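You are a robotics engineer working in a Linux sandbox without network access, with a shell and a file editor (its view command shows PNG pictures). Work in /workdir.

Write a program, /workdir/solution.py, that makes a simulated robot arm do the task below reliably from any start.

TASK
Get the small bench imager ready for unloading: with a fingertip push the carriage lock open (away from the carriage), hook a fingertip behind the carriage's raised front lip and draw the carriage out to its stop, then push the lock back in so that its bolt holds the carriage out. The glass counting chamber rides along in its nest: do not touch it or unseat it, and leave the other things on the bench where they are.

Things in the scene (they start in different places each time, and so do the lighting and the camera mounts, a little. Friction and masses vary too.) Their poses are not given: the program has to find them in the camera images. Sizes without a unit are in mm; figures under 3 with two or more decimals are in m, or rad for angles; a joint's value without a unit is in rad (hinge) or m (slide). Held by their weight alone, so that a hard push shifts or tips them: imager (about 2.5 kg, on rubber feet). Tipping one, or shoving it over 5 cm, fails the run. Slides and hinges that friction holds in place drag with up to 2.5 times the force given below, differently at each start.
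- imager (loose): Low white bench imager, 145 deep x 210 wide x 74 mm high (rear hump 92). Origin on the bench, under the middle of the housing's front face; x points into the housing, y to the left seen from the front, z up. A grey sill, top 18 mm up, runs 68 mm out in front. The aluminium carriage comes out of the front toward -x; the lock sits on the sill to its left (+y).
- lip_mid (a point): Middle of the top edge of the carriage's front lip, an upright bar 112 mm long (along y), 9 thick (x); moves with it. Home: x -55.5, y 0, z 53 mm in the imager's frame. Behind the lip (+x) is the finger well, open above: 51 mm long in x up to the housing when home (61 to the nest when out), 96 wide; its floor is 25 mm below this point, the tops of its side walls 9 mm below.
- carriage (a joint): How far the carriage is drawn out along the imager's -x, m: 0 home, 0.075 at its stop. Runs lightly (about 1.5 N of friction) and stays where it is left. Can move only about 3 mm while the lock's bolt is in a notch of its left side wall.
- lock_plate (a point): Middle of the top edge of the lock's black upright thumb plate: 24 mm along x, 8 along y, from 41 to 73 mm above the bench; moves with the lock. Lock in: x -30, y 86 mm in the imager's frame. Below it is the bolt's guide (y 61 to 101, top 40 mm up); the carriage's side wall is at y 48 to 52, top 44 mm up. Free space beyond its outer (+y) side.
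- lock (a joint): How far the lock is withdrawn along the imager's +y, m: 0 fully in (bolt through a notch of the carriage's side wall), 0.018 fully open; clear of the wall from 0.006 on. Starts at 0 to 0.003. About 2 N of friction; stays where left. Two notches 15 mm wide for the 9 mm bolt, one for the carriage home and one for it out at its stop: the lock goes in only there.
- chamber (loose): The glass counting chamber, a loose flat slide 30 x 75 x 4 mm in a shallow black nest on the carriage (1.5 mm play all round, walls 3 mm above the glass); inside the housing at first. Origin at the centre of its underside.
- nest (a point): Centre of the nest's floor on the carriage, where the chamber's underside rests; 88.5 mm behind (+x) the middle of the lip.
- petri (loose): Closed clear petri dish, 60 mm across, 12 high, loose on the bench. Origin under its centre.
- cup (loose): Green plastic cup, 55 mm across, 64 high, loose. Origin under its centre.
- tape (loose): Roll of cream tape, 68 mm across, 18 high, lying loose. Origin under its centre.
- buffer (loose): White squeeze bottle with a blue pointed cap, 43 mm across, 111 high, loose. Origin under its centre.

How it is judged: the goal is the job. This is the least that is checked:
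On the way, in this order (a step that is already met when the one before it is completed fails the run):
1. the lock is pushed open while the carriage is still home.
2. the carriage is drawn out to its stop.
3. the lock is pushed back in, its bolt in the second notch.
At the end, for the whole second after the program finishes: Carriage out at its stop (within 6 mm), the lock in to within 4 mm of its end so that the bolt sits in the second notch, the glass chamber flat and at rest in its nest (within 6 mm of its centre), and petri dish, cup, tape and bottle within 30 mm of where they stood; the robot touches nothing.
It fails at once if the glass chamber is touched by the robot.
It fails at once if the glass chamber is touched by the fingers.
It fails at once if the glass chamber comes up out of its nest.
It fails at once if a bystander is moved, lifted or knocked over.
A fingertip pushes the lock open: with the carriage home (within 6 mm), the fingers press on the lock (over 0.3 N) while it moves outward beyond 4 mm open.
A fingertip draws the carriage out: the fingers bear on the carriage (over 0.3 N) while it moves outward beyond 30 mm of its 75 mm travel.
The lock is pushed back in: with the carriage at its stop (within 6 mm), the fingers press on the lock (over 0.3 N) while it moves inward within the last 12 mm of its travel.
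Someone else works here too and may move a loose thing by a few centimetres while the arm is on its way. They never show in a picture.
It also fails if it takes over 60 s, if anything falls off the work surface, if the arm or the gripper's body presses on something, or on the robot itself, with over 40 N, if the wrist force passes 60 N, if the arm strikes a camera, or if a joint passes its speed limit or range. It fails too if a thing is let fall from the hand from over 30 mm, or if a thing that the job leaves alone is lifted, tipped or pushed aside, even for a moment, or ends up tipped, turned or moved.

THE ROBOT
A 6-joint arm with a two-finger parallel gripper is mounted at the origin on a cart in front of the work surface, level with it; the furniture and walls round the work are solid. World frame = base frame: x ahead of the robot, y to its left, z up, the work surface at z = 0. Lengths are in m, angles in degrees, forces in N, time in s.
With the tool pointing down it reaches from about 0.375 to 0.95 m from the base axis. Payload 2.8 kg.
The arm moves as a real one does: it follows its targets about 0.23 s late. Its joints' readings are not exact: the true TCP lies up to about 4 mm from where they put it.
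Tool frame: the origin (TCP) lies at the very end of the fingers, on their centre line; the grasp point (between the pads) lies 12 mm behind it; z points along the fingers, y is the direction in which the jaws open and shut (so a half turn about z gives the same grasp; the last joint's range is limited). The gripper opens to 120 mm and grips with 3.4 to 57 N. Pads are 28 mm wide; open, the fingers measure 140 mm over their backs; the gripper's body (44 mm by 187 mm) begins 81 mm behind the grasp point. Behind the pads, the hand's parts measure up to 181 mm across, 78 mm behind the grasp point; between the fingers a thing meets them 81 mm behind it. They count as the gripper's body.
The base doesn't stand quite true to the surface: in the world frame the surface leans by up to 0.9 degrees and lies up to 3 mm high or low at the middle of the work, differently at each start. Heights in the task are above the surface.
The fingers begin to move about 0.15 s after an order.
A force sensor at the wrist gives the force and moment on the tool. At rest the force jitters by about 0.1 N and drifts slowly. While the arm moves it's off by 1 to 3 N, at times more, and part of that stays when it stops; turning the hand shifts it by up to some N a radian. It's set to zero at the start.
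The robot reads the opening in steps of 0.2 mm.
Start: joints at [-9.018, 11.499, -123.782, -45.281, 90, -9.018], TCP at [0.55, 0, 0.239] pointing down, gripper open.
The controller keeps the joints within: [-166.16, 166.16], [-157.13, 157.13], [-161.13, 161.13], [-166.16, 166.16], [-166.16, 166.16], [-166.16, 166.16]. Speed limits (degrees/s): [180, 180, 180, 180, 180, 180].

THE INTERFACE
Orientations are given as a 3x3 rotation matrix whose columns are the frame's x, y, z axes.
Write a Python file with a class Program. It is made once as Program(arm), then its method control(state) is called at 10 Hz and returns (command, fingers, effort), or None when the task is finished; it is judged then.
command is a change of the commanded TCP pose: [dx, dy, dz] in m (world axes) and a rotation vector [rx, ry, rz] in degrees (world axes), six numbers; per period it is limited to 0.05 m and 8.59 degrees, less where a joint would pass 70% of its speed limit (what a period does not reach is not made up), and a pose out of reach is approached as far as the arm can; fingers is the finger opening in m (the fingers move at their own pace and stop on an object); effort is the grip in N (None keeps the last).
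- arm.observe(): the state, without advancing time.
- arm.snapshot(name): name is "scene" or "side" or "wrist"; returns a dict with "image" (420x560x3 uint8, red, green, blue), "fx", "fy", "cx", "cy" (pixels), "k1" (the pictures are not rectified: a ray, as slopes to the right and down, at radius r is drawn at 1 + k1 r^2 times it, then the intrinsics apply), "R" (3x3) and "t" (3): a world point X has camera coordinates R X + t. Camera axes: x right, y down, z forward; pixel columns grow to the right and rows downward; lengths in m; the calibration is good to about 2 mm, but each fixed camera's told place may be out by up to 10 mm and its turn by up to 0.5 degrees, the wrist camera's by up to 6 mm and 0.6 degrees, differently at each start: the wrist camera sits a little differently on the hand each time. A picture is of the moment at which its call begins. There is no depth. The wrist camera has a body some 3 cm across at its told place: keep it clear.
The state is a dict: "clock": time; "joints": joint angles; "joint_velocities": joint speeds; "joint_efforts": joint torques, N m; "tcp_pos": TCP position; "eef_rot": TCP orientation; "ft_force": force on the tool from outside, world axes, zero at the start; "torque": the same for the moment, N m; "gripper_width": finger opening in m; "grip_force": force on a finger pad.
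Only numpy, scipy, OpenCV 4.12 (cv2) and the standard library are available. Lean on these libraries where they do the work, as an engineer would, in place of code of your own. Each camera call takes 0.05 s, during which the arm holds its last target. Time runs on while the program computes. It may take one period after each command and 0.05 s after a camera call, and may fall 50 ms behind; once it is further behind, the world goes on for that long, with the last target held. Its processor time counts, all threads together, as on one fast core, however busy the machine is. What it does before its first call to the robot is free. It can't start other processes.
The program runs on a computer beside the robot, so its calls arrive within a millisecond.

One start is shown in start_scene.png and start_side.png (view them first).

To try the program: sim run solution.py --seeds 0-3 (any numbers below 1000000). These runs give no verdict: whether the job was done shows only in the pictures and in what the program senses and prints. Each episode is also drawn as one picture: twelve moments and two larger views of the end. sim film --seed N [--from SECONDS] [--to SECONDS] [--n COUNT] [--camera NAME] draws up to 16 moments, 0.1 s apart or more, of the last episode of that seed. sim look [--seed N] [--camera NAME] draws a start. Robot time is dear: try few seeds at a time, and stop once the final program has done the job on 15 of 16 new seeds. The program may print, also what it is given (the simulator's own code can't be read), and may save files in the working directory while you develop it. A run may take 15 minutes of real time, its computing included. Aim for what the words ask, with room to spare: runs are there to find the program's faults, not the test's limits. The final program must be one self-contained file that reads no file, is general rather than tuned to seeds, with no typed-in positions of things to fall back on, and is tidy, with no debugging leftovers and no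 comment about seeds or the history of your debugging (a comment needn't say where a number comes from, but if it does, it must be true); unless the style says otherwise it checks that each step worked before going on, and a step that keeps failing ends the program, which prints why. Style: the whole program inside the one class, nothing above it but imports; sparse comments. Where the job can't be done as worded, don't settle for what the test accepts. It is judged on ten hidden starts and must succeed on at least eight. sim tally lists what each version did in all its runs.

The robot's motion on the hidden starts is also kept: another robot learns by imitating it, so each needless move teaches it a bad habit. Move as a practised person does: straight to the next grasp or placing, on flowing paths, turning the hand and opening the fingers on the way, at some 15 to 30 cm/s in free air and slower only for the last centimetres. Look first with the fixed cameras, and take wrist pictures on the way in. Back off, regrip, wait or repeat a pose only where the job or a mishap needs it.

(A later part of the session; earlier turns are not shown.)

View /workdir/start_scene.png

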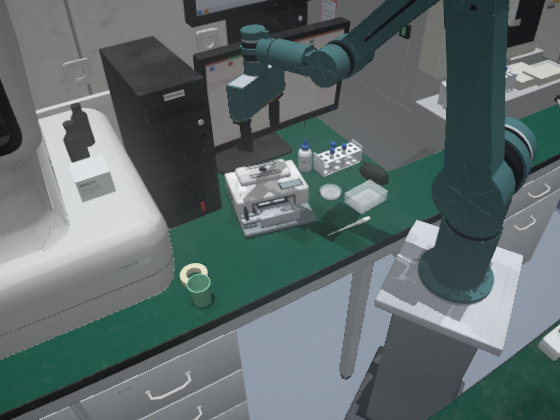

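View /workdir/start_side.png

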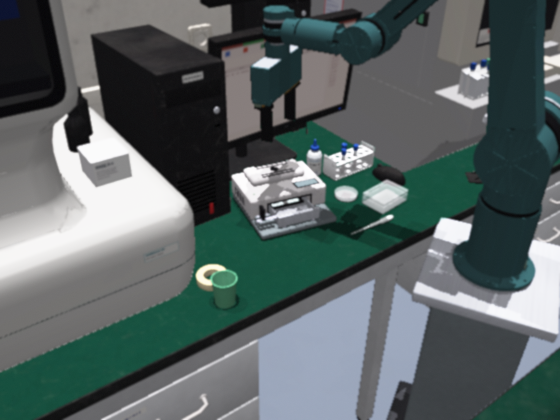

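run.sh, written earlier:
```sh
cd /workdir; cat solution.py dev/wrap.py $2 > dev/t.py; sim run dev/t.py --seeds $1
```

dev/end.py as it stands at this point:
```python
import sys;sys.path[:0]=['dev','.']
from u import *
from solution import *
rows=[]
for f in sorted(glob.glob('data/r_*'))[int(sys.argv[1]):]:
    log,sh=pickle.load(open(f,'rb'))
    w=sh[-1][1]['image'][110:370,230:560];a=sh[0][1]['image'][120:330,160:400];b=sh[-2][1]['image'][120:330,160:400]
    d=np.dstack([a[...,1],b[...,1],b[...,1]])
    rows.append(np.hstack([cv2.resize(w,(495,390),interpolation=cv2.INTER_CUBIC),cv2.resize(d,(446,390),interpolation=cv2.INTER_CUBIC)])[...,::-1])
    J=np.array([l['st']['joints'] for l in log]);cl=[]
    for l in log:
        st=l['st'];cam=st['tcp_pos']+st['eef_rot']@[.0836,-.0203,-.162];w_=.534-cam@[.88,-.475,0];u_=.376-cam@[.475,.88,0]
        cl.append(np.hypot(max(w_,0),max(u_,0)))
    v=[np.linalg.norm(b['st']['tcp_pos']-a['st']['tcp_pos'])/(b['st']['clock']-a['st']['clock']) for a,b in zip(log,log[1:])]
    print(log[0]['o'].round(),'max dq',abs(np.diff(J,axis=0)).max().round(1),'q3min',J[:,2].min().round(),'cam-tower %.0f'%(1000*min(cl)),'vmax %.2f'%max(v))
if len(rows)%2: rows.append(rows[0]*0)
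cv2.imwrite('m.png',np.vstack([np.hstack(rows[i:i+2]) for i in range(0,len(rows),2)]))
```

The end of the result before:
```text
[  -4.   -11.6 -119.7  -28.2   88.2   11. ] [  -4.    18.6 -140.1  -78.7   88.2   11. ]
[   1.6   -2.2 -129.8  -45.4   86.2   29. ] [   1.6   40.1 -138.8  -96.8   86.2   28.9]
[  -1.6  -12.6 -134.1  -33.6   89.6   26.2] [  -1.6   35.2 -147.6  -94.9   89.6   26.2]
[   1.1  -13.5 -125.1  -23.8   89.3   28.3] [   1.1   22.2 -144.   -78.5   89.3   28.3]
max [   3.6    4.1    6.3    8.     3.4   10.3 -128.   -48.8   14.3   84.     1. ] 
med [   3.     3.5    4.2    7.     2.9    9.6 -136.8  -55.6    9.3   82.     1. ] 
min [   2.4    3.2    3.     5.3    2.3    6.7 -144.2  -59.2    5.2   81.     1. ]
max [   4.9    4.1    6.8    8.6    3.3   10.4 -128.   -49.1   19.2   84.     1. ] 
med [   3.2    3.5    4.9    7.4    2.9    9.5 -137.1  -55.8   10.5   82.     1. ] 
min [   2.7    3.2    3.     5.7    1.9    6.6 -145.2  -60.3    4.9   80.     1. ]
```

```bash
cd /workdir; sed -i 's/q\[2\]-.0918/q[2]-.3343/' dev/kin.py; python3 dev/kin.py
```

```text
[  -4.    18.6 -140.2  -78.8   88.2   11. ] [  -4.    18.6 -140.1  -78.7   88.2   11. ]
[   1.6   40.2 -138.7  -96.7   86.2   29. ] [   1.6   40.1 -138.8  -96.8   86.2   28.9]
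[  -1.6   35.3 -147.4  -94.8   89.6   26.2] [  -1.6   35.2 -147.6  -94.9   89.6   26.2]
[   1.1   22.3 -144.   -78.5   89.3   28.3] [   1.1   22.2 -144.   -78.5   89.3   28.3]
max [   3.6    7.2    4.8   11.1    3.4   10.3 -136.5  -90.7   14.3   84.     1. ] 
med [   3.     5.3    3.6    7.9    2.9    9.6 -147.1 -103.6    9.3   82.     1. ] 
min [   2.4    4.3    3.3    5.7    2.3    6.7 -157.2 -119.8    5.2   81.     1. ]
max [   4.9    8.2    5.5   11.2    3.3   10.4 -136.6  -92.8   19.2   84.     1. ] 
med [   3.2    5.8    3.7    8.6    2.9    9.5 -147.5 -105.1   10.5   82.     1. ] 
min [   2.7    4.5    3.2    5.8    1.9    6.6 -158.7 -120.4    4.9   80.     1. ]
```

```bash
cd /workdir; cat solution.py; awk 'length>120' solution.py
```

```text
import cv2
import numpy as np
from scipy import fft
from scipy.interpolate import PchipInterpolator
from scipy.spatial.transform import Rotation


class Program:
    """Opens the imager's lock, draws its carriage out and locks it there, with shut fingers.

    Lengths are in mm. Paths are laid out in the imager's frame, which the wrist camera tracks.
    """

    START = (550.0, 0.0, 239.0)  # the robot's commanded TCP at the start
    DOWN = Rotation.from_euler("x", 180, degrees=True)
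    PERIOD = 0.1
    ACCELERATION = 900.0
    TRIES = 3

    FINGER_HALF_X, FINGER_HALF_Y = 14.0, 10.0
    PLATE_X, PLATE_INNER, PLATE_OUTER, LOCK_TRAVEL = -30.0, 82.0, 90.0, 18.0
    LIP_BACK, CARRIAGE_TRAVEL = -51.0, 75.0
    LOCK_Z, WELL_Z, CLEAR_Z = 59.0, 41.0, 108.0
    # At the lock the hand leans back, keeping its camera away from what stands behind the imager.
    LEAN = 15.0
    HOUSING_IN_VIEW_X = -55.0
    OUTLINE_Z = 71.0
    FEWEST_EDGES = 12
    SURE, DOUBTFUL = 0.7, 0.4
    MOVED = 10.0

    CREEP = 10.0
    TOUCH_FORCE, LEAST_DRAG, STOP_FORCE, JAM_FORCE, BUMP_FORCE = 1.0, 3.5, 2.0, 10.0, 8.0
    SURELY_TOUCHING = 13.0
    STOP_TOLERANCE = 3.0

    class Failure(Exception):
        pass

    def __init__(self, arm):
        cv2.setNumThreads(1)
        self.imager_edges = self.make_imager_edges()
        self.finger_edges = self.make_finger_edges()
        self.arm = arm
        self.state = None
        self.target, self.attitude = np.array(self.START), self.DOWN
        self.speed = 0.0
        self.origin = self.frame = None
        self.tip_offset = None
        self.drawn = 0.0
        self.furthest = None
        self.job = self.run()

    def control(self, state):
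        self.state = state
        try:
            return next(self.job, None)
        except self.Failure as failure:
            print(f"Stopped: {failure}")
            return None

    # The job

    def run(self):
        yield from self.find_imager()
        yield from self.attempt(self.open_lock, "the lock did not open")
        yield from self.attempt(self.draw_carriage, "the carriage did not reach its stop")
        yield from self.attempt(self.close_lock, "the lock did not go back in")
        yield from self.withdraw(110.0)
        print("Done: the carriage is out and locked.")

    def attempt(self, step, complaint):
        for earlier in range(self.TRIES):
            fault = yield from step(earlier > 0)
            if not fault:
                return
            print(f"{complaint}: {fault}")
            yield from self.withdraw(130.0)
            yield from self.hold(2)
        raise self.Failure(f"{complaint} in {self.TRIES} tries")

    def open_lock(self, again):
        touch = self.PLATE_INNER - self.FINGER_HALF_Y
        entry = (self.PLATE_X, touch - 10, self.LOCK_Z, self.LEAN)
        if not (yield from self.enter(entry)):
            return "the way in was blocked"
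        return self.judge((yield from self.push(1, touch + self.LOCK_TRAVEL, 45.0)))

    def draw_carriage(self, again):
        touch = self.LIP_BACK + self.FINGER_HALF_X
        x = touch + 11 - self.drawn
        over_wall = [(self.PLATE_X + 3, 55, self.LOCK_Z + 4, 0.6 * self.LEAN, 160),
                     (x, 16, self.LOCK_Z - 2, 0.1 * self.LEAN, 130)]
        if not (yield from self.enter((x, 0, self.WELL_Z, 0), None if again else over_wall)):
            return "the way into the finger well was blocked"
        short = yield from self.push(0, touch - self.CARRIAGE_TRAVEL, 110.0)
        if short is None:
            yield from self.withdraw(110.0)
            raise self.Failure("the finger lost the lip; going in again blind could touch the glass")
        self.drawn = np.clip(touch - self.furthest, self.drawn, self.CARRIAGE_TRAVEL)
        return self.judge(short)

    def close_lock(self, again):
        if again:
            yield from self.attempt(lambda _: self.draw_carriage(True), "the carriage did not reach its stop")
        shut = self.PLATE_OUTER + self.FINGER_HALF_Y
        y = shut + self.LOCK_TRAVEL + 10
        x = self.here()[0]
        over_plate = [(x + 9, 8, 64, 0.1 * self.LEAN, 180), (x + 36, 62, 95, 0.7 * self.LEAN, 250),
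                      (self.PLATE_X - 7, y - 7, 96, self.LEAN, 150), (self.PLATE_X - 2, y, 80, self.LEAN, 110)]
        if not (yield from self.enter((self.PLATE_X - 2, y, self.LOCK_Z, self.LEAN), over_plate)):
            return "the way in was blocked"
        return self.judge((yield from self.push(1, shut, 45.0)))

    def judge(self, short):
        if short is None:
            return "the finger met no resistance"
        if short > self.STOP_TOLERANCE:
            return f"it stopped {short:.1f} mm before the expected place"
        return None

    # Motion

    def here(self):
        """Commanded fingertip x, y, z, lean and yaw in the imager's frame."""
        tip = self.to_imager(self.target, self.attitude)
        yaw, pitch, _ = (self.frame.inv() * self.attitude * self.DOWN.inv()).as_euler("ZYX", degrees=True)
        return np.array([*tip, -pitch, yaw])

    def to_imager(self, tcp, attitude):
        if self.tip_offset is not None:
            tcp = tcp + attitude.apply(self.tip_offset)
        return self.frame.inv().apply(tcp - self.origin)

    def fingertip(self):
        return self.to_imager(1000 * self.state["tcp_pos"], Rotation.from_matrix(self.state["eef_rot"]))

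    def force(self):
        return self.frame.inv().apply(self.state["ft_force"])

    def command(self, pose):
        attitude = self.frame * Rotation.from_euler("ZY", [pose[4], -pose[3]], degrees=True) * self.DOWN
        target = self.origin + self.frame.apply(pose[:3])
        if self.tip_offset is not None:
            target -= attitude.apply(self.tip_offset)
        move = target - self.target
        turn = (attitude * self.attitude.inv()).as_rotvec(degrees=True)
        # What the controller cuts off a command is not made up, so keep the wrist joints' steps small.
        outward = move[:2] @ target[:2] / np.hypot(*target[:2])
        pitch_joint = 0.28 * np.hypot(outward, move[2]) + 2.2 * np.hypot(*turn[:2])
        last_joint = 0.15 * np.hypot(*move[:2]) + abs(turn[2])
        excess = max(1, pitch_joint / 11.5, last_joint / 11, np.linalg.norm(move) / 45, np.linalg.norm(turn) / 8)
        move, turn = move / excess, turn / excess
        self.target = self.target + move
        self.attitude = Rotation.from_rotvec(turn, degrees=True) * self.attitude
        return [*move / 1000, *turn], 0.0, 25.0

    def hold(self, periods):
        self.speed = 0.0
        for _ in range(periods):
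            yield [0.0] * 6, 0.0, 25.0

    def enter(self, goal, via=None):
        """Brings the fingertip to goal, by the via points or else from above; replans if the imager moves."""
        x, y, _, lean = goal
        for _ in range(12):
            if via is None:
                now = self.here()
                via = [(x, y, self.CLEAR_Z - 15, 0.15 * now[3] + 0.85 * lean, 120)]
                if np.hypot(now[0] - x, now[1] - y) > 6:
                    height = np.clip(now[2] - 20, self.CLEAR_Z, self.CLEAR_Z + 15)
                    via.insert(0, (x + 0.1 * (now[0] - x), y + 0.1 * (now[1] - y), height,
                                   0.4 * now[3] + 0.6 * lean, 180))
                    if now[2] < self.CLEAR_Z:
                        via.insert(0, (*now[:2], self.CLEAR_Z, now[3], 150))
            outcome = yield from self.glide(via + [(*goal, 50)], watch=True)
            if outcome != "moved":
                return outcome == "arrived"
            via = None
        raise self.Failure("the imager does not stay put")

    def withdraw(self, height):
        x, y, z, lean, _ = self.here()
        yield from self.glide([(x, y, max(z + 5, height) - 20, lean, 170), (x, y, max(z + 5, height), lean, 50)])

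    def glide(self, waypoints, watch=False):
        """Follows a smooth curve through (x, y, z, lean, speed) waypoints, squaring the hand on the first leg."""
        knots = np.array([[*self.here(), 220.0]] + [[*w[:4], 0.0, w[4]] for w in waypoints])
        legs = np.maximum(np.linalg.norm(np.diff(knots[:, :3], axis=0), axis=1), 5.5 * abs(np.diff(knots[:, 4])))
        lengths = np.r_[0, np.cumsum(legs + 0.1)]
        curve = PchipInterpolator(lengths, knots)
        rest = max(self.force()[2], 0.0)
        along = 0.0
        while along < lengths[-1]:
            period = self.PERIOD
            if watch and self.force()[2] - rest > self.BUMP_FORCE:
                return "bumped"
            if watch and self.fingertip()[0] > self.HOUSING_IN_VIEW_X:
                shift = self.track()
                if shift is None:
                    yield from self.recover()
                if shift is None or shift > self.MOVED:
                    return "moved"
                period += 0.05
            ahead = min(along + 0.5 * self.speed * period, lengths[-1])
            self.speed = min(curve(ahead)[5], self.speed + self.ACCELERATION * self.PERIOD)
            step = self.speed * period
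            along = along + step if along + 1.4 * step < lengths[-1] else lengths[-1]
            yield self.command(curve(along))
        return "arrived"

    def push(self, axis, stop, speed):
        """Pushes along an axis of the imager until a stop is felt, then lets go.

        Returns how far short of the expected stop it ended, or None if the finger bore on nothing.
        """
        pose = self.here()
        sign = np.sign(stop - pose[axis])
        rest = self.force()[axis]
        drags = []
        self.speed = min(self.speed, speed)
        while True:
            left = sign * (stop - self.fingertip()[axis])
            load = sign * (rest - self.force()[axis])
            limit = max(np.median(drags), self.LEAST_DRAG) + self.STOP_FORCE if drags else self.JAM_FORCE
            # The imager itself slides under a small side load, so never push far past the stop.
            if load > min(limit, self.JAM_FORCE) or left < -self.STOP_TOLERANCE:
                break
            if left < self.SURELY_TOUCHING:
                drags.append(load)
            braking = 5.0 * (sign * (stop - pose[axis]) - 1)
            self.speed = min(speed, max(braking, self.CREEP), self.speed + 0.15 * self.ACCELERATION * self.PERIOD)
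            pose[axis] += sign * self.speed * self.PERIOD
            yield self.command(pose)
        self.furthest = self.fingertip()[axis]
        for clearance in (6, 9, 12):
            pose[axis] = self.furthest - sign * clearance
            yield self.command(pose)
            self.furthest = sign * max(sign * self.furthest, sign * self.fingertip()[axis])
        self.speed = 30.0
        return left if load > self.TOUCH_FORCE else None

    # Vision

    def find_imager(self):
        for _ in range(self.TRIES):
            shots = [self.arm.snapshot(name) for name in ("scene", "side", "wrist")]
            yield from self.hold(1)
            guess = self.search(shots, np.array([620.0, 0.0, 0.0]), (280, 400), np.arange(-90, 91, 6), 4.0, 16.0)
            origin, frame, support = self.refind(shots[-1], *guess, 36, 9)
            if support >= self.SURE:
                self.origin, self.frame = origin, frame
                return
        raise self.Failure("the imager was not found")

    def recover(self):
        print("lost sight of the imager: looking again")
        yield from self.withdraw(170.0)
        yield from self.hold(3)
        yield from self.find_imager()

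    def track(self):
        """Updates the imager's pose from a wrist picture. Returns how far it moved, or None if it is lost."""
        state = self.arm.observe()
        shot = self.arm.snapshot("wrist")
        if self.tip_offset is None and state["gripper_width"] < 0.001:
            self.tip_offset = self.find_fingers(shot, state)
        if not self.enough(self.usable_edges(shot, self.origin, self.frame)):
            return 0.0
        origin, frame, support = self.refine(shot, self.origin, self.frame)
        if support < self.SURE:
            doubtful = support > self.DOUBTFUL
            origin, frame, support = self.refind(shot, self.origin, self.frame, 70, 18)
            if support < self.SURE:
                return 0.0 if doubtful else None
        corners = np.array([[-50.0, 100, 50], [-50, -50, 50]])
        shift = origin + frame.apply(corners) - self.origin - self.frame.apply(corners)
        self.origin, self.frame = origin, frame
        return np.linalg.norm(shift[:, :2], axis=1).max()

    def find_fingers(self, shot, state):
        """Where the wrist camera sees the TCP, in the tool frame: cancels the error of its told mounting."""
        tcp, attitude = 1000 * state["tcp_pos"], Rotation.from_matrix(state["eef_rot"])
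        points, _, normals = self.finger_edges
        shifts = attitude.apply(np.mgrid[-9:10:1.5, -9:10:1.5, -8:9:2].reshape(3, -1).T)
        image = np.log(shot["image"][..., 1].astype(np.float32) + 10)
        outside, inside = (
            cv2.remap(image, self.project(shot, tcp + shifts[:, None] + attitude.apply(points + side * normals))
                      .astype(np.float32), None, cv2.INTER_LINEAR) for side in (1.2, -1.2))
        guess = tcp + shifts[np.tanh(2 * (outside - inside)).sum(1).argmax()]
        tip, _, support = self.fit(shot, self.finger_edges, guess, attitude, [4, 4, 4, 0.01, 0.01, 0.01])
        return attitude.inv().apply(tip - tcp) if support >= self.SURE else None

    def refind(self, shot, origin, frame, span, turn):
        yaws = frame.as_euler("ZYX", degrees=True)[0] + np.arange(-turn, turn + 1, 3)
        return self.refine(shot, *self.search([shot], origin, (span, span), yaws, 2.0, 0.0))

    def refine(self, shot, origin, frame):
        edges = self.usable_edges(shot, origin, frame)
        return self.fit(shot, edges, origin, frame, [20, 20, 2, 0.005, 0.005, 0.2])

    def usable_edges(self, shot, origin, frame):
        """The imager's edges above the hand in the picture; its rounded outline is sharp only from inboard."""
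        points, _, normals = self.imager_edges
        camera = frame.inv().apply(-1000 * np.asarray(shot["t"]) @ shot["R"] - origin)
        sharp = (points[:, 2] != self.OUTLINE_Z) | (((camera - points) * normals).sum(1) > 15)
        pixels = self.project(shot, origin + frame.apply(points))
        keep = sharp & (pixels > 4).all(1) & (pixels < [shot["image"].shape[1] - 5, 340]).all(1)
        return tuple(column[keep] for column in self.imager_edges)

    def search(self, shots, centre, span, yaws, cell, slack):
        """Best match of the imager's edges over a grid of places and yaws, the pictures voting together."""
        points, _, normals = self.imager_edges
        middle = np.array([75.0, 0, 0])
        centre = centre + Rotation.from_euler("z", np.mean(yaws), degrees=True).apply(middle)
        half = int(130 / cell) + 1
        xs, ys = (c + cell * np.arange(-int(s / cell) - half, int(s / cell) + half + 1) for c, s in zip(centre, span))
        levels = (73.0, 92.0)
        fields = []
        for shot in shots:
            image = np.log(shot["image"][..., 1].astype(np.float32) + 25)
            channels = []
            for z in levels:
                grid = np.stack(np.broadcast_arrays(xs[:, None], ys[None, :], centre[2] + z), -1)
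                plan = cv2.remap(image, self.project(shot, grid).astype(np.float32), None, cv2.INTER_LINEAR,
                                 borderMode=cv2.BORDER_REPLICATE)
                gx, gy = cv2.Sobel(plan, -1, 0, 1), cv2.Sobel(plan, -1, 1, 0)
                norm = cv2.magnitude(gx, gy) + 1.0
                channels += [gx / norm, gy / norm]
            fields.append(channels)
        size = [fft.next_fast_len(len(axis), True) for axis in (xs, ys)]
        spectra = fft.rfft2(np.array(fields), size)
        channel = 2 * (points[:, 2] > np.mean(levels))
        spread = np.ones((2 * int(slack / cell) + 1,) * 2, np.uint8)
        best = (-np.inf,)
        for yaw in yaws:
            frame = Rotation.from_euler("z", yaw, degrees=True)
            i, j = np.rint(frame.apply(points - middle)[:, :2] / cell).astype(int).T + half
            template = np.zeros((4, 2 * half + 1, 2 * half + 1), np.float32)
            for k in (0, 1):
                np.add.at(template, (channel + k, i, j), frame.apply(normals)[:, k])
            votes = fft.irfft2((spectra * fft.rfft2(template, size).conj()).sum(1), size)[:, :len(xs) - 2 * half, :len(ys) - 2 * half]
            score = votes[-1] + sum(cv2.dilate(vote, spread) for vote in votes[:-1])
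            _, peak, _, (j, i) = cv2.minMaxLoc(score)
            if peak > best[0]:
                best = peak, np.array([xs[i + half], ys[j + half], centre[2]]) - frame.apply(middle), frame
        return best[1:]

    def fit(self, shot, edges, origin, frame, sigma):
        """Fits a rigid edge model to a picture. Returns its pose and the share of edges that agree."""
        points, tangents, normals = edges
        if not self.enough(edges):
            return origin, frame, 0.0
        image = shot["image"][..., 1].astype(np.float32)
        prior, total = np.diag(1 / np.square(sigma)), np.zeros(6)
        for reach in (6, 4, 3, 3):
            arms = frame.apply(points)
            world = origin + arms
            pixels = self.project(shot, world)
            slopes = np.stack([self.project(shot, world + step) - pixels for step in np.eye(3)], -1)
            across = np.einsum("nij,nj->ni", slopes, frame.apply(tangents))[:, ::-1] * [1, -1]
            across /= np.linalg.norm(across, axis=1, keepdims=True) + 1e-9
            across *= np.sign(np.einsum("ni,nij,nj->n", across, slopes, frame.apply(normals)))[:, None]
            offsets, found = self.find_edges(image, pixels, across, reach)
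            gradient = np.einsum("ni,nij->nj", across, slopes)
            jacobian = np.c_[gradient, np.cross(arms, gradient)]
            step = np.zeros(6)
            for scale in reach * np.array([1, 0.7, 0.5, 0.5]):
                weights = found / (1 + ((offsets - jacobian @ step) / scale) ** 2) ** 2
                weighted = jacobian.T * weights
                step = np.linalg.solve(weighted @ jacobian + prior, weighted @ offsets - prior @ total)
            total += step
            origin, frame = origin + step[:3], Rotation.from_rotvec(step[3:]) * frame
        agree = found & (abs(offsets - jacobian @ step) < 1.8)
        support = min(agree[group].mean() for group in self.by_direction(normals))
        return origin, frame, support

    def enough(self, edges):
        return all(group.sum() >= self.FEWEST_EDGES for group in self.by_direction(edges[2]))

    @staticmethod
    def by_direction(normals):
        sideways = abs(normals[:, 1]) > 0.7
        return sideways, ~sideways

    @staticmethod
    def find_edges(image, pixels, across, reach):
        """Offset of the strongest dark-to-bright step along each normal, and whether there is one.

        The offset is the centroid of the step's slope, which motion blur widens but does not shift.
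        """
        steps = np.arange(-reach - 5, reach + 5.1, 0.5)
        samples = (pixels[:, None] + steps[:, None] * across[:, None]).astype(np.float32)
        profile = cv2.remap(image, samples, None, cv2.INTER_LINEAR, borderMode=cv2.BORDER_REPLICATE)
        rise, steps = profile[:, 2:] - profile[:, :-2], steps[1:-1]
        peak = np.where(abs(steps) <= reach, rise / (profile[:, 1:-1] + 40), -1).argmax(1)[:, None]
        top = np.take_along_axis(rise, peak, 1)
        weights = rise - 0.35 * top
        runs = np.cumsum(weights <= 0, 1)
        weights = np.maximum(weights, 0) * (runs == np.take_along_axis(runs, peak, 1))
        return (weights @ steps) / (weights.sum(1) + 1e-6), top[:, 0] > 4

    @staticmethod
    def project(shot, points):
        local = points @ np.asarray(shot["R"]).T + 1000 * np.asarray(shot["t"])
        ray = np.clip(local[..., :2] / np.maximum(local[..., 2:], 1.0), -1.2, 1.2)
        ray = ray * (1 + shot["k1"] * (ray[..., :1] ** 2 + ray[..., 1:] ** 2))
        return ray * [shot["fx"], shot["fy"]] + [shot["cx"], shot["cy"]]

    # Edge models: points, tangents, and normals that point to the brighter side

    @staticmethod
    def sample_lines(lines):
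        rows = []
        for start, end, normal, count in lines:
            start, run = np.array(start, float), np.subtract(end, start)
            rows += [(start + run * (k + 0.5) / count, run / np.linalg.norm(run), normal) for k in range(count)]
        return tuple(np.array(column, float) for column in zip(*rows))

    def make_imager_edges(self):
        """Vent slots, round badge, display frame and housing outline, as measured in wrist pictures."""
        lines = []
        slots = [(x - 1.9, x + 1.9, -45, 45, 92.3, 2, 10) for x in (72.1, 83.1, 116.1, 127.1)]
        for x0, x1, y0, y1, z, short, long in slots + [(15, 44.8, -93, -27.2, 74.2, 6, 10)]:
            lines += [((x, y0, z), (x, y1, z), (n, 0, 0), long) for x, n in ((x0, -1), (x1, 1))]
            lines += [((x0, y, z), (x1, y, z), (0, n, 0), short) for y, n in ((y0, -1), (y1, 1))]
        for angle in np.arange(20) * np.pi / 10:
            out, on = np.array([np.cos(angle), np.sin(angle), 0]), np.array([-np.sin(angle), np.cos(angle), 0])
            rim = [99.8, 0, 92.3] + 11.6 * out
            lines.append((rim - on, rim + on, out, 1))
        z = self.OUTLINE_Z
        lines.append(((144.6, -97, z), (144.6, 97, z), (-1, 0, 0), 22))
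        for side in (-1, 1):
            lines.append(((6, 104.7 * side, z), (138, 104.7 * side, z), (0, -side, 0), 20))
            lines.append(((0.4, 62 * side, z), (0.4, 99 * side, z), (1, 0, 0), 6))
        return self.sample_lines(lines)

    def make_finger_edges(self):
        """Outline of the shut fingers and their crossbar in the tool frame, as measured in wrist pictures."""
        lines = []
        for side in (-1, 1):
            lines += [((14, 5.5 * side, -1), (14, 8 * side, -1), (1, 0, 0), 5),
                      ((14, 9.6 * side, -4), (13, 10.5 * side, -20), (0, side, 0), 8),
                      ((18.1, 15 * side, -86.3), (18.1, 27 * side, -86.3), (1, 0, 0), 6),
                      ((18.1, 30.3 * side, -88.2), (18.1, 30.3 * side, -90.2), (0, side, 0), 4)]
        return self.sample_lines(lines)
            votes = fft.irfft2((spectra * fft.rfft2(template, size).conj()).sum(1), size)[:, :len(xs) - 2 * half, :len(ys) - 2 * half]
```

```bash
cd /workdir; python3 - <<'E'
s=open('solution.py').read()
def rep(a,b):
    global s
    assert s.count(a)==1,a
    s=s.replace(a,b)
a=s.index("    # At the lock the hand leans");b=s.index("    class Failure")
s=s[:a]+'''    LEAN = 15.0  # degrees back at the lock: keeps the wrist camera away from what stands behind

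    CREEP = 10.0
    TOUCH_FORCE, LEAST_DRAG, STOP_FORCE, JAM_FORCE, BUMP_FORCE = 1.0, 3.5, 2.0, 10.0, 8.0
    SURELY_TOUCHING = 13.0  # from a stop; less than the shortest stroke
    STOP_TOLERANCE = 3.0

    HOUSING_IN_VIEW_X = -55.0
    OUTLINE_Z = 71.0
    FEWEST_EDGES = 12
    SURE, DOUBTFUL = 0.7, 0.4  # shares of a model's edges found in a picture
    MOVED = 10.0

'''+s[b:]
rep("""            votes = fft.irfft2((spectra * fft.rfft2(template, size).conj()).sum(1), size)[:, :len(xs) - 2 * half, :len(ys) - 2 * half]
""","""            votes = fft.irfft2((spectra * fft.rfft2(template, size).conj()).sum(1), size)
            votes = votes[:, :len(xs) - 2 * half, :len(ys) - 2 * half]
""")
rep('''the pictures voting together."""''','''the pictures voting together.

        All pictures but the last may disagree with it by slack.
        """''')
open('solution.py','w').write(s)
s=open('dev/end.py').read()
s=s.replace("if len(rows)%2","""    print('   width',min(l['st']['gripper_width'] for l in log),end=' ')
    ph=0;best={}
    for a,b in zip(log,log[1:]):
        if a['ph']=='push' and b['ph']!='push': ph+=1
        for t in np.linspace(0,1,5):
            tip=a['tip']*(1-t)+b['tip']*t;lo=tip-[14,10.5,14*np.sin(np.radians(a['cmd'][3]))];hi=tip+[14,10.5,70]
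            c=0 if ph<2 else 75;lk=0 if ph in(0,3) else 18
            ob={'housing':((0,-105,0),(145,105,74)),'wall':((-51-c,48,0),(0,52,44)),'guide':((-48,61,0),(-12,101,40))}
            if ph!=1 and tip[0]>-95: ob['lip']=((-60-c,-56,0),(-51-c,56,53))
            if ph==1 and a['ph']!='push': ob['lip']=((-60,-56,0),(-51,56,53))
            if ph in(0,2) and a['ph']!='push': ob['plate']=((-42,82+lk,0),(-18,93 if ph==0 else 108,73))
            if ph>=2: ob['glass']=((-59,-39,0),(-25,39,45))
            if ph==1: ob['floor']=((-140,-48,0),(0,48,28))
            for k,(l_,h_) in ob.items(): best[k]=min(best.get(k,99),np.linalg.norm(np.maximum(0,np.maximum(np.array(l_)-hi,lo-h_))))
    print({k:int(v) for k,v in best.items()})
if len(rows)%2""")
open('dev/end.py','w').write(s)
E
bash dev/run.sh 30-33 | grep -v drawn; python3 dev/end.py -4
```

View /workdir/m.png

```text
seed 30: ran (10.9 s)
  peaks (forces smoothed over 0.04 s; joint_speed as a share of its limit): {'wrist_N': 9.34, 'joint_speed': 0.42}
  printed:
    push short -0.2
    push short -0.5
    push short -0.7
    Done: the carriage is out and locked.
    sup 100 100 100 96 100 F100 100 100 100 100 100 100 100 100 100 100 100 87 100
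    t 9.3 tipoff [-2.1 -1.   3.9] o0 [492.  20.  -4.] [-22.7  -0.9   0.4] o1 [493.  21.  -4.] [-22.5  -1.3   0.7]
seed 31: ran (10.95 s)
  peaks (forces smoothed over 0.04 s; joint_speed as a share of its limit): {'wrist_N': 10.84, 'joint_speed': 0.35}
  printed:
    push short -0.6
    push short 0.1
    push short 0.3
    Done: the carriage is out and locked.
    sup 100 100 100 99 100 F95 100 100 100 100 100 100 98 98 98 100 100
    t 9.3 tipoff [4.  3.5 0.9] o0 [540.  14.   1.] [-32.5  -0.9   0.5] o1 [535.  14.   3.] [-32.5  -1.    0.4]
seed 32: ran (11.25 s)
  peaks (forces smoothed over 0.04 s; joint_speed as a share of its limit): {'wrist_N': 15.38, 'joint_speed': 0.36}
  printed:
    push short -0.3
    push short 0.7
    push short -0.3
    Done: the carriage is out and locked.
    sup 100 100 100 98 92 F100 99 100 100 99 100 100 100 100 100 100 100 98 91 90
    t 9.7 tipoff [ 1.6 -1.8 -1.4] o0 [508.  30.   4.] [-42.6  -0.2   0.4] o1 [507.  29.   3.] [-42.2  -0.3   1. ]
seed 33: ran (11.35 s)
  peaks (forces smoothed over 0.04 s; joint_speed as a share of its limit): {'wrist_N': 14.49, 'joint_speed': 0.36}
  printed:
    push short -0.3
    push short 0.0
    push short -0.5
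    Done: the carriage is out and locked.
    sup 100 100 100 100 94 F95 100 100 100 100 100 100 100 100 100 100 100 100
    t 9.8 tipoff [ 6.4 -0.7  2.8] o0 [533.  31.  -3.] [-43.1   0.1  -0.1] o1 [530.  26.  -2.] [-42.8  -0.    0. ]
4 run
[540.  14.   1.] max dq 8.6 q3min -145.0 cam-tower 48 vmax 0.24
   width 0.00044 {'housing': 11, 'wall': 10, 'guide': 12, 'lip': 5, 'plate': 6, 'floor': 12, 'glass': 23}
[492.  20.  -4.] max dq 10.1 q3min -154.0 cam-tower 58 vmax 0.25
   width 0.00044 {'housing': 10, 'wall': 11, 'guide': 11, 'lip': 6, 'plate': 4, 'floor': 12, 'glass': 24}
[508.  30.   4.] max dq 9.1 q3min -148.0 cam-tower 57 vmax 0.24
   width 0.00044 {'housing': 10, 'wall': 11, 'guide': 12, 'lip': 8, 'plate': 4, 'floor': 12, 'glass': 23}
[533.  31.  -3.] max dq 9.1 q3min -144.0 cam-tower 43 vmax 0.23
   width 0.00044 {'housing': 10, 'wall': 11, 'guide': 13, 'lip': 6, 'plate': 5, 'floor': 12, 'glass': 22}
```

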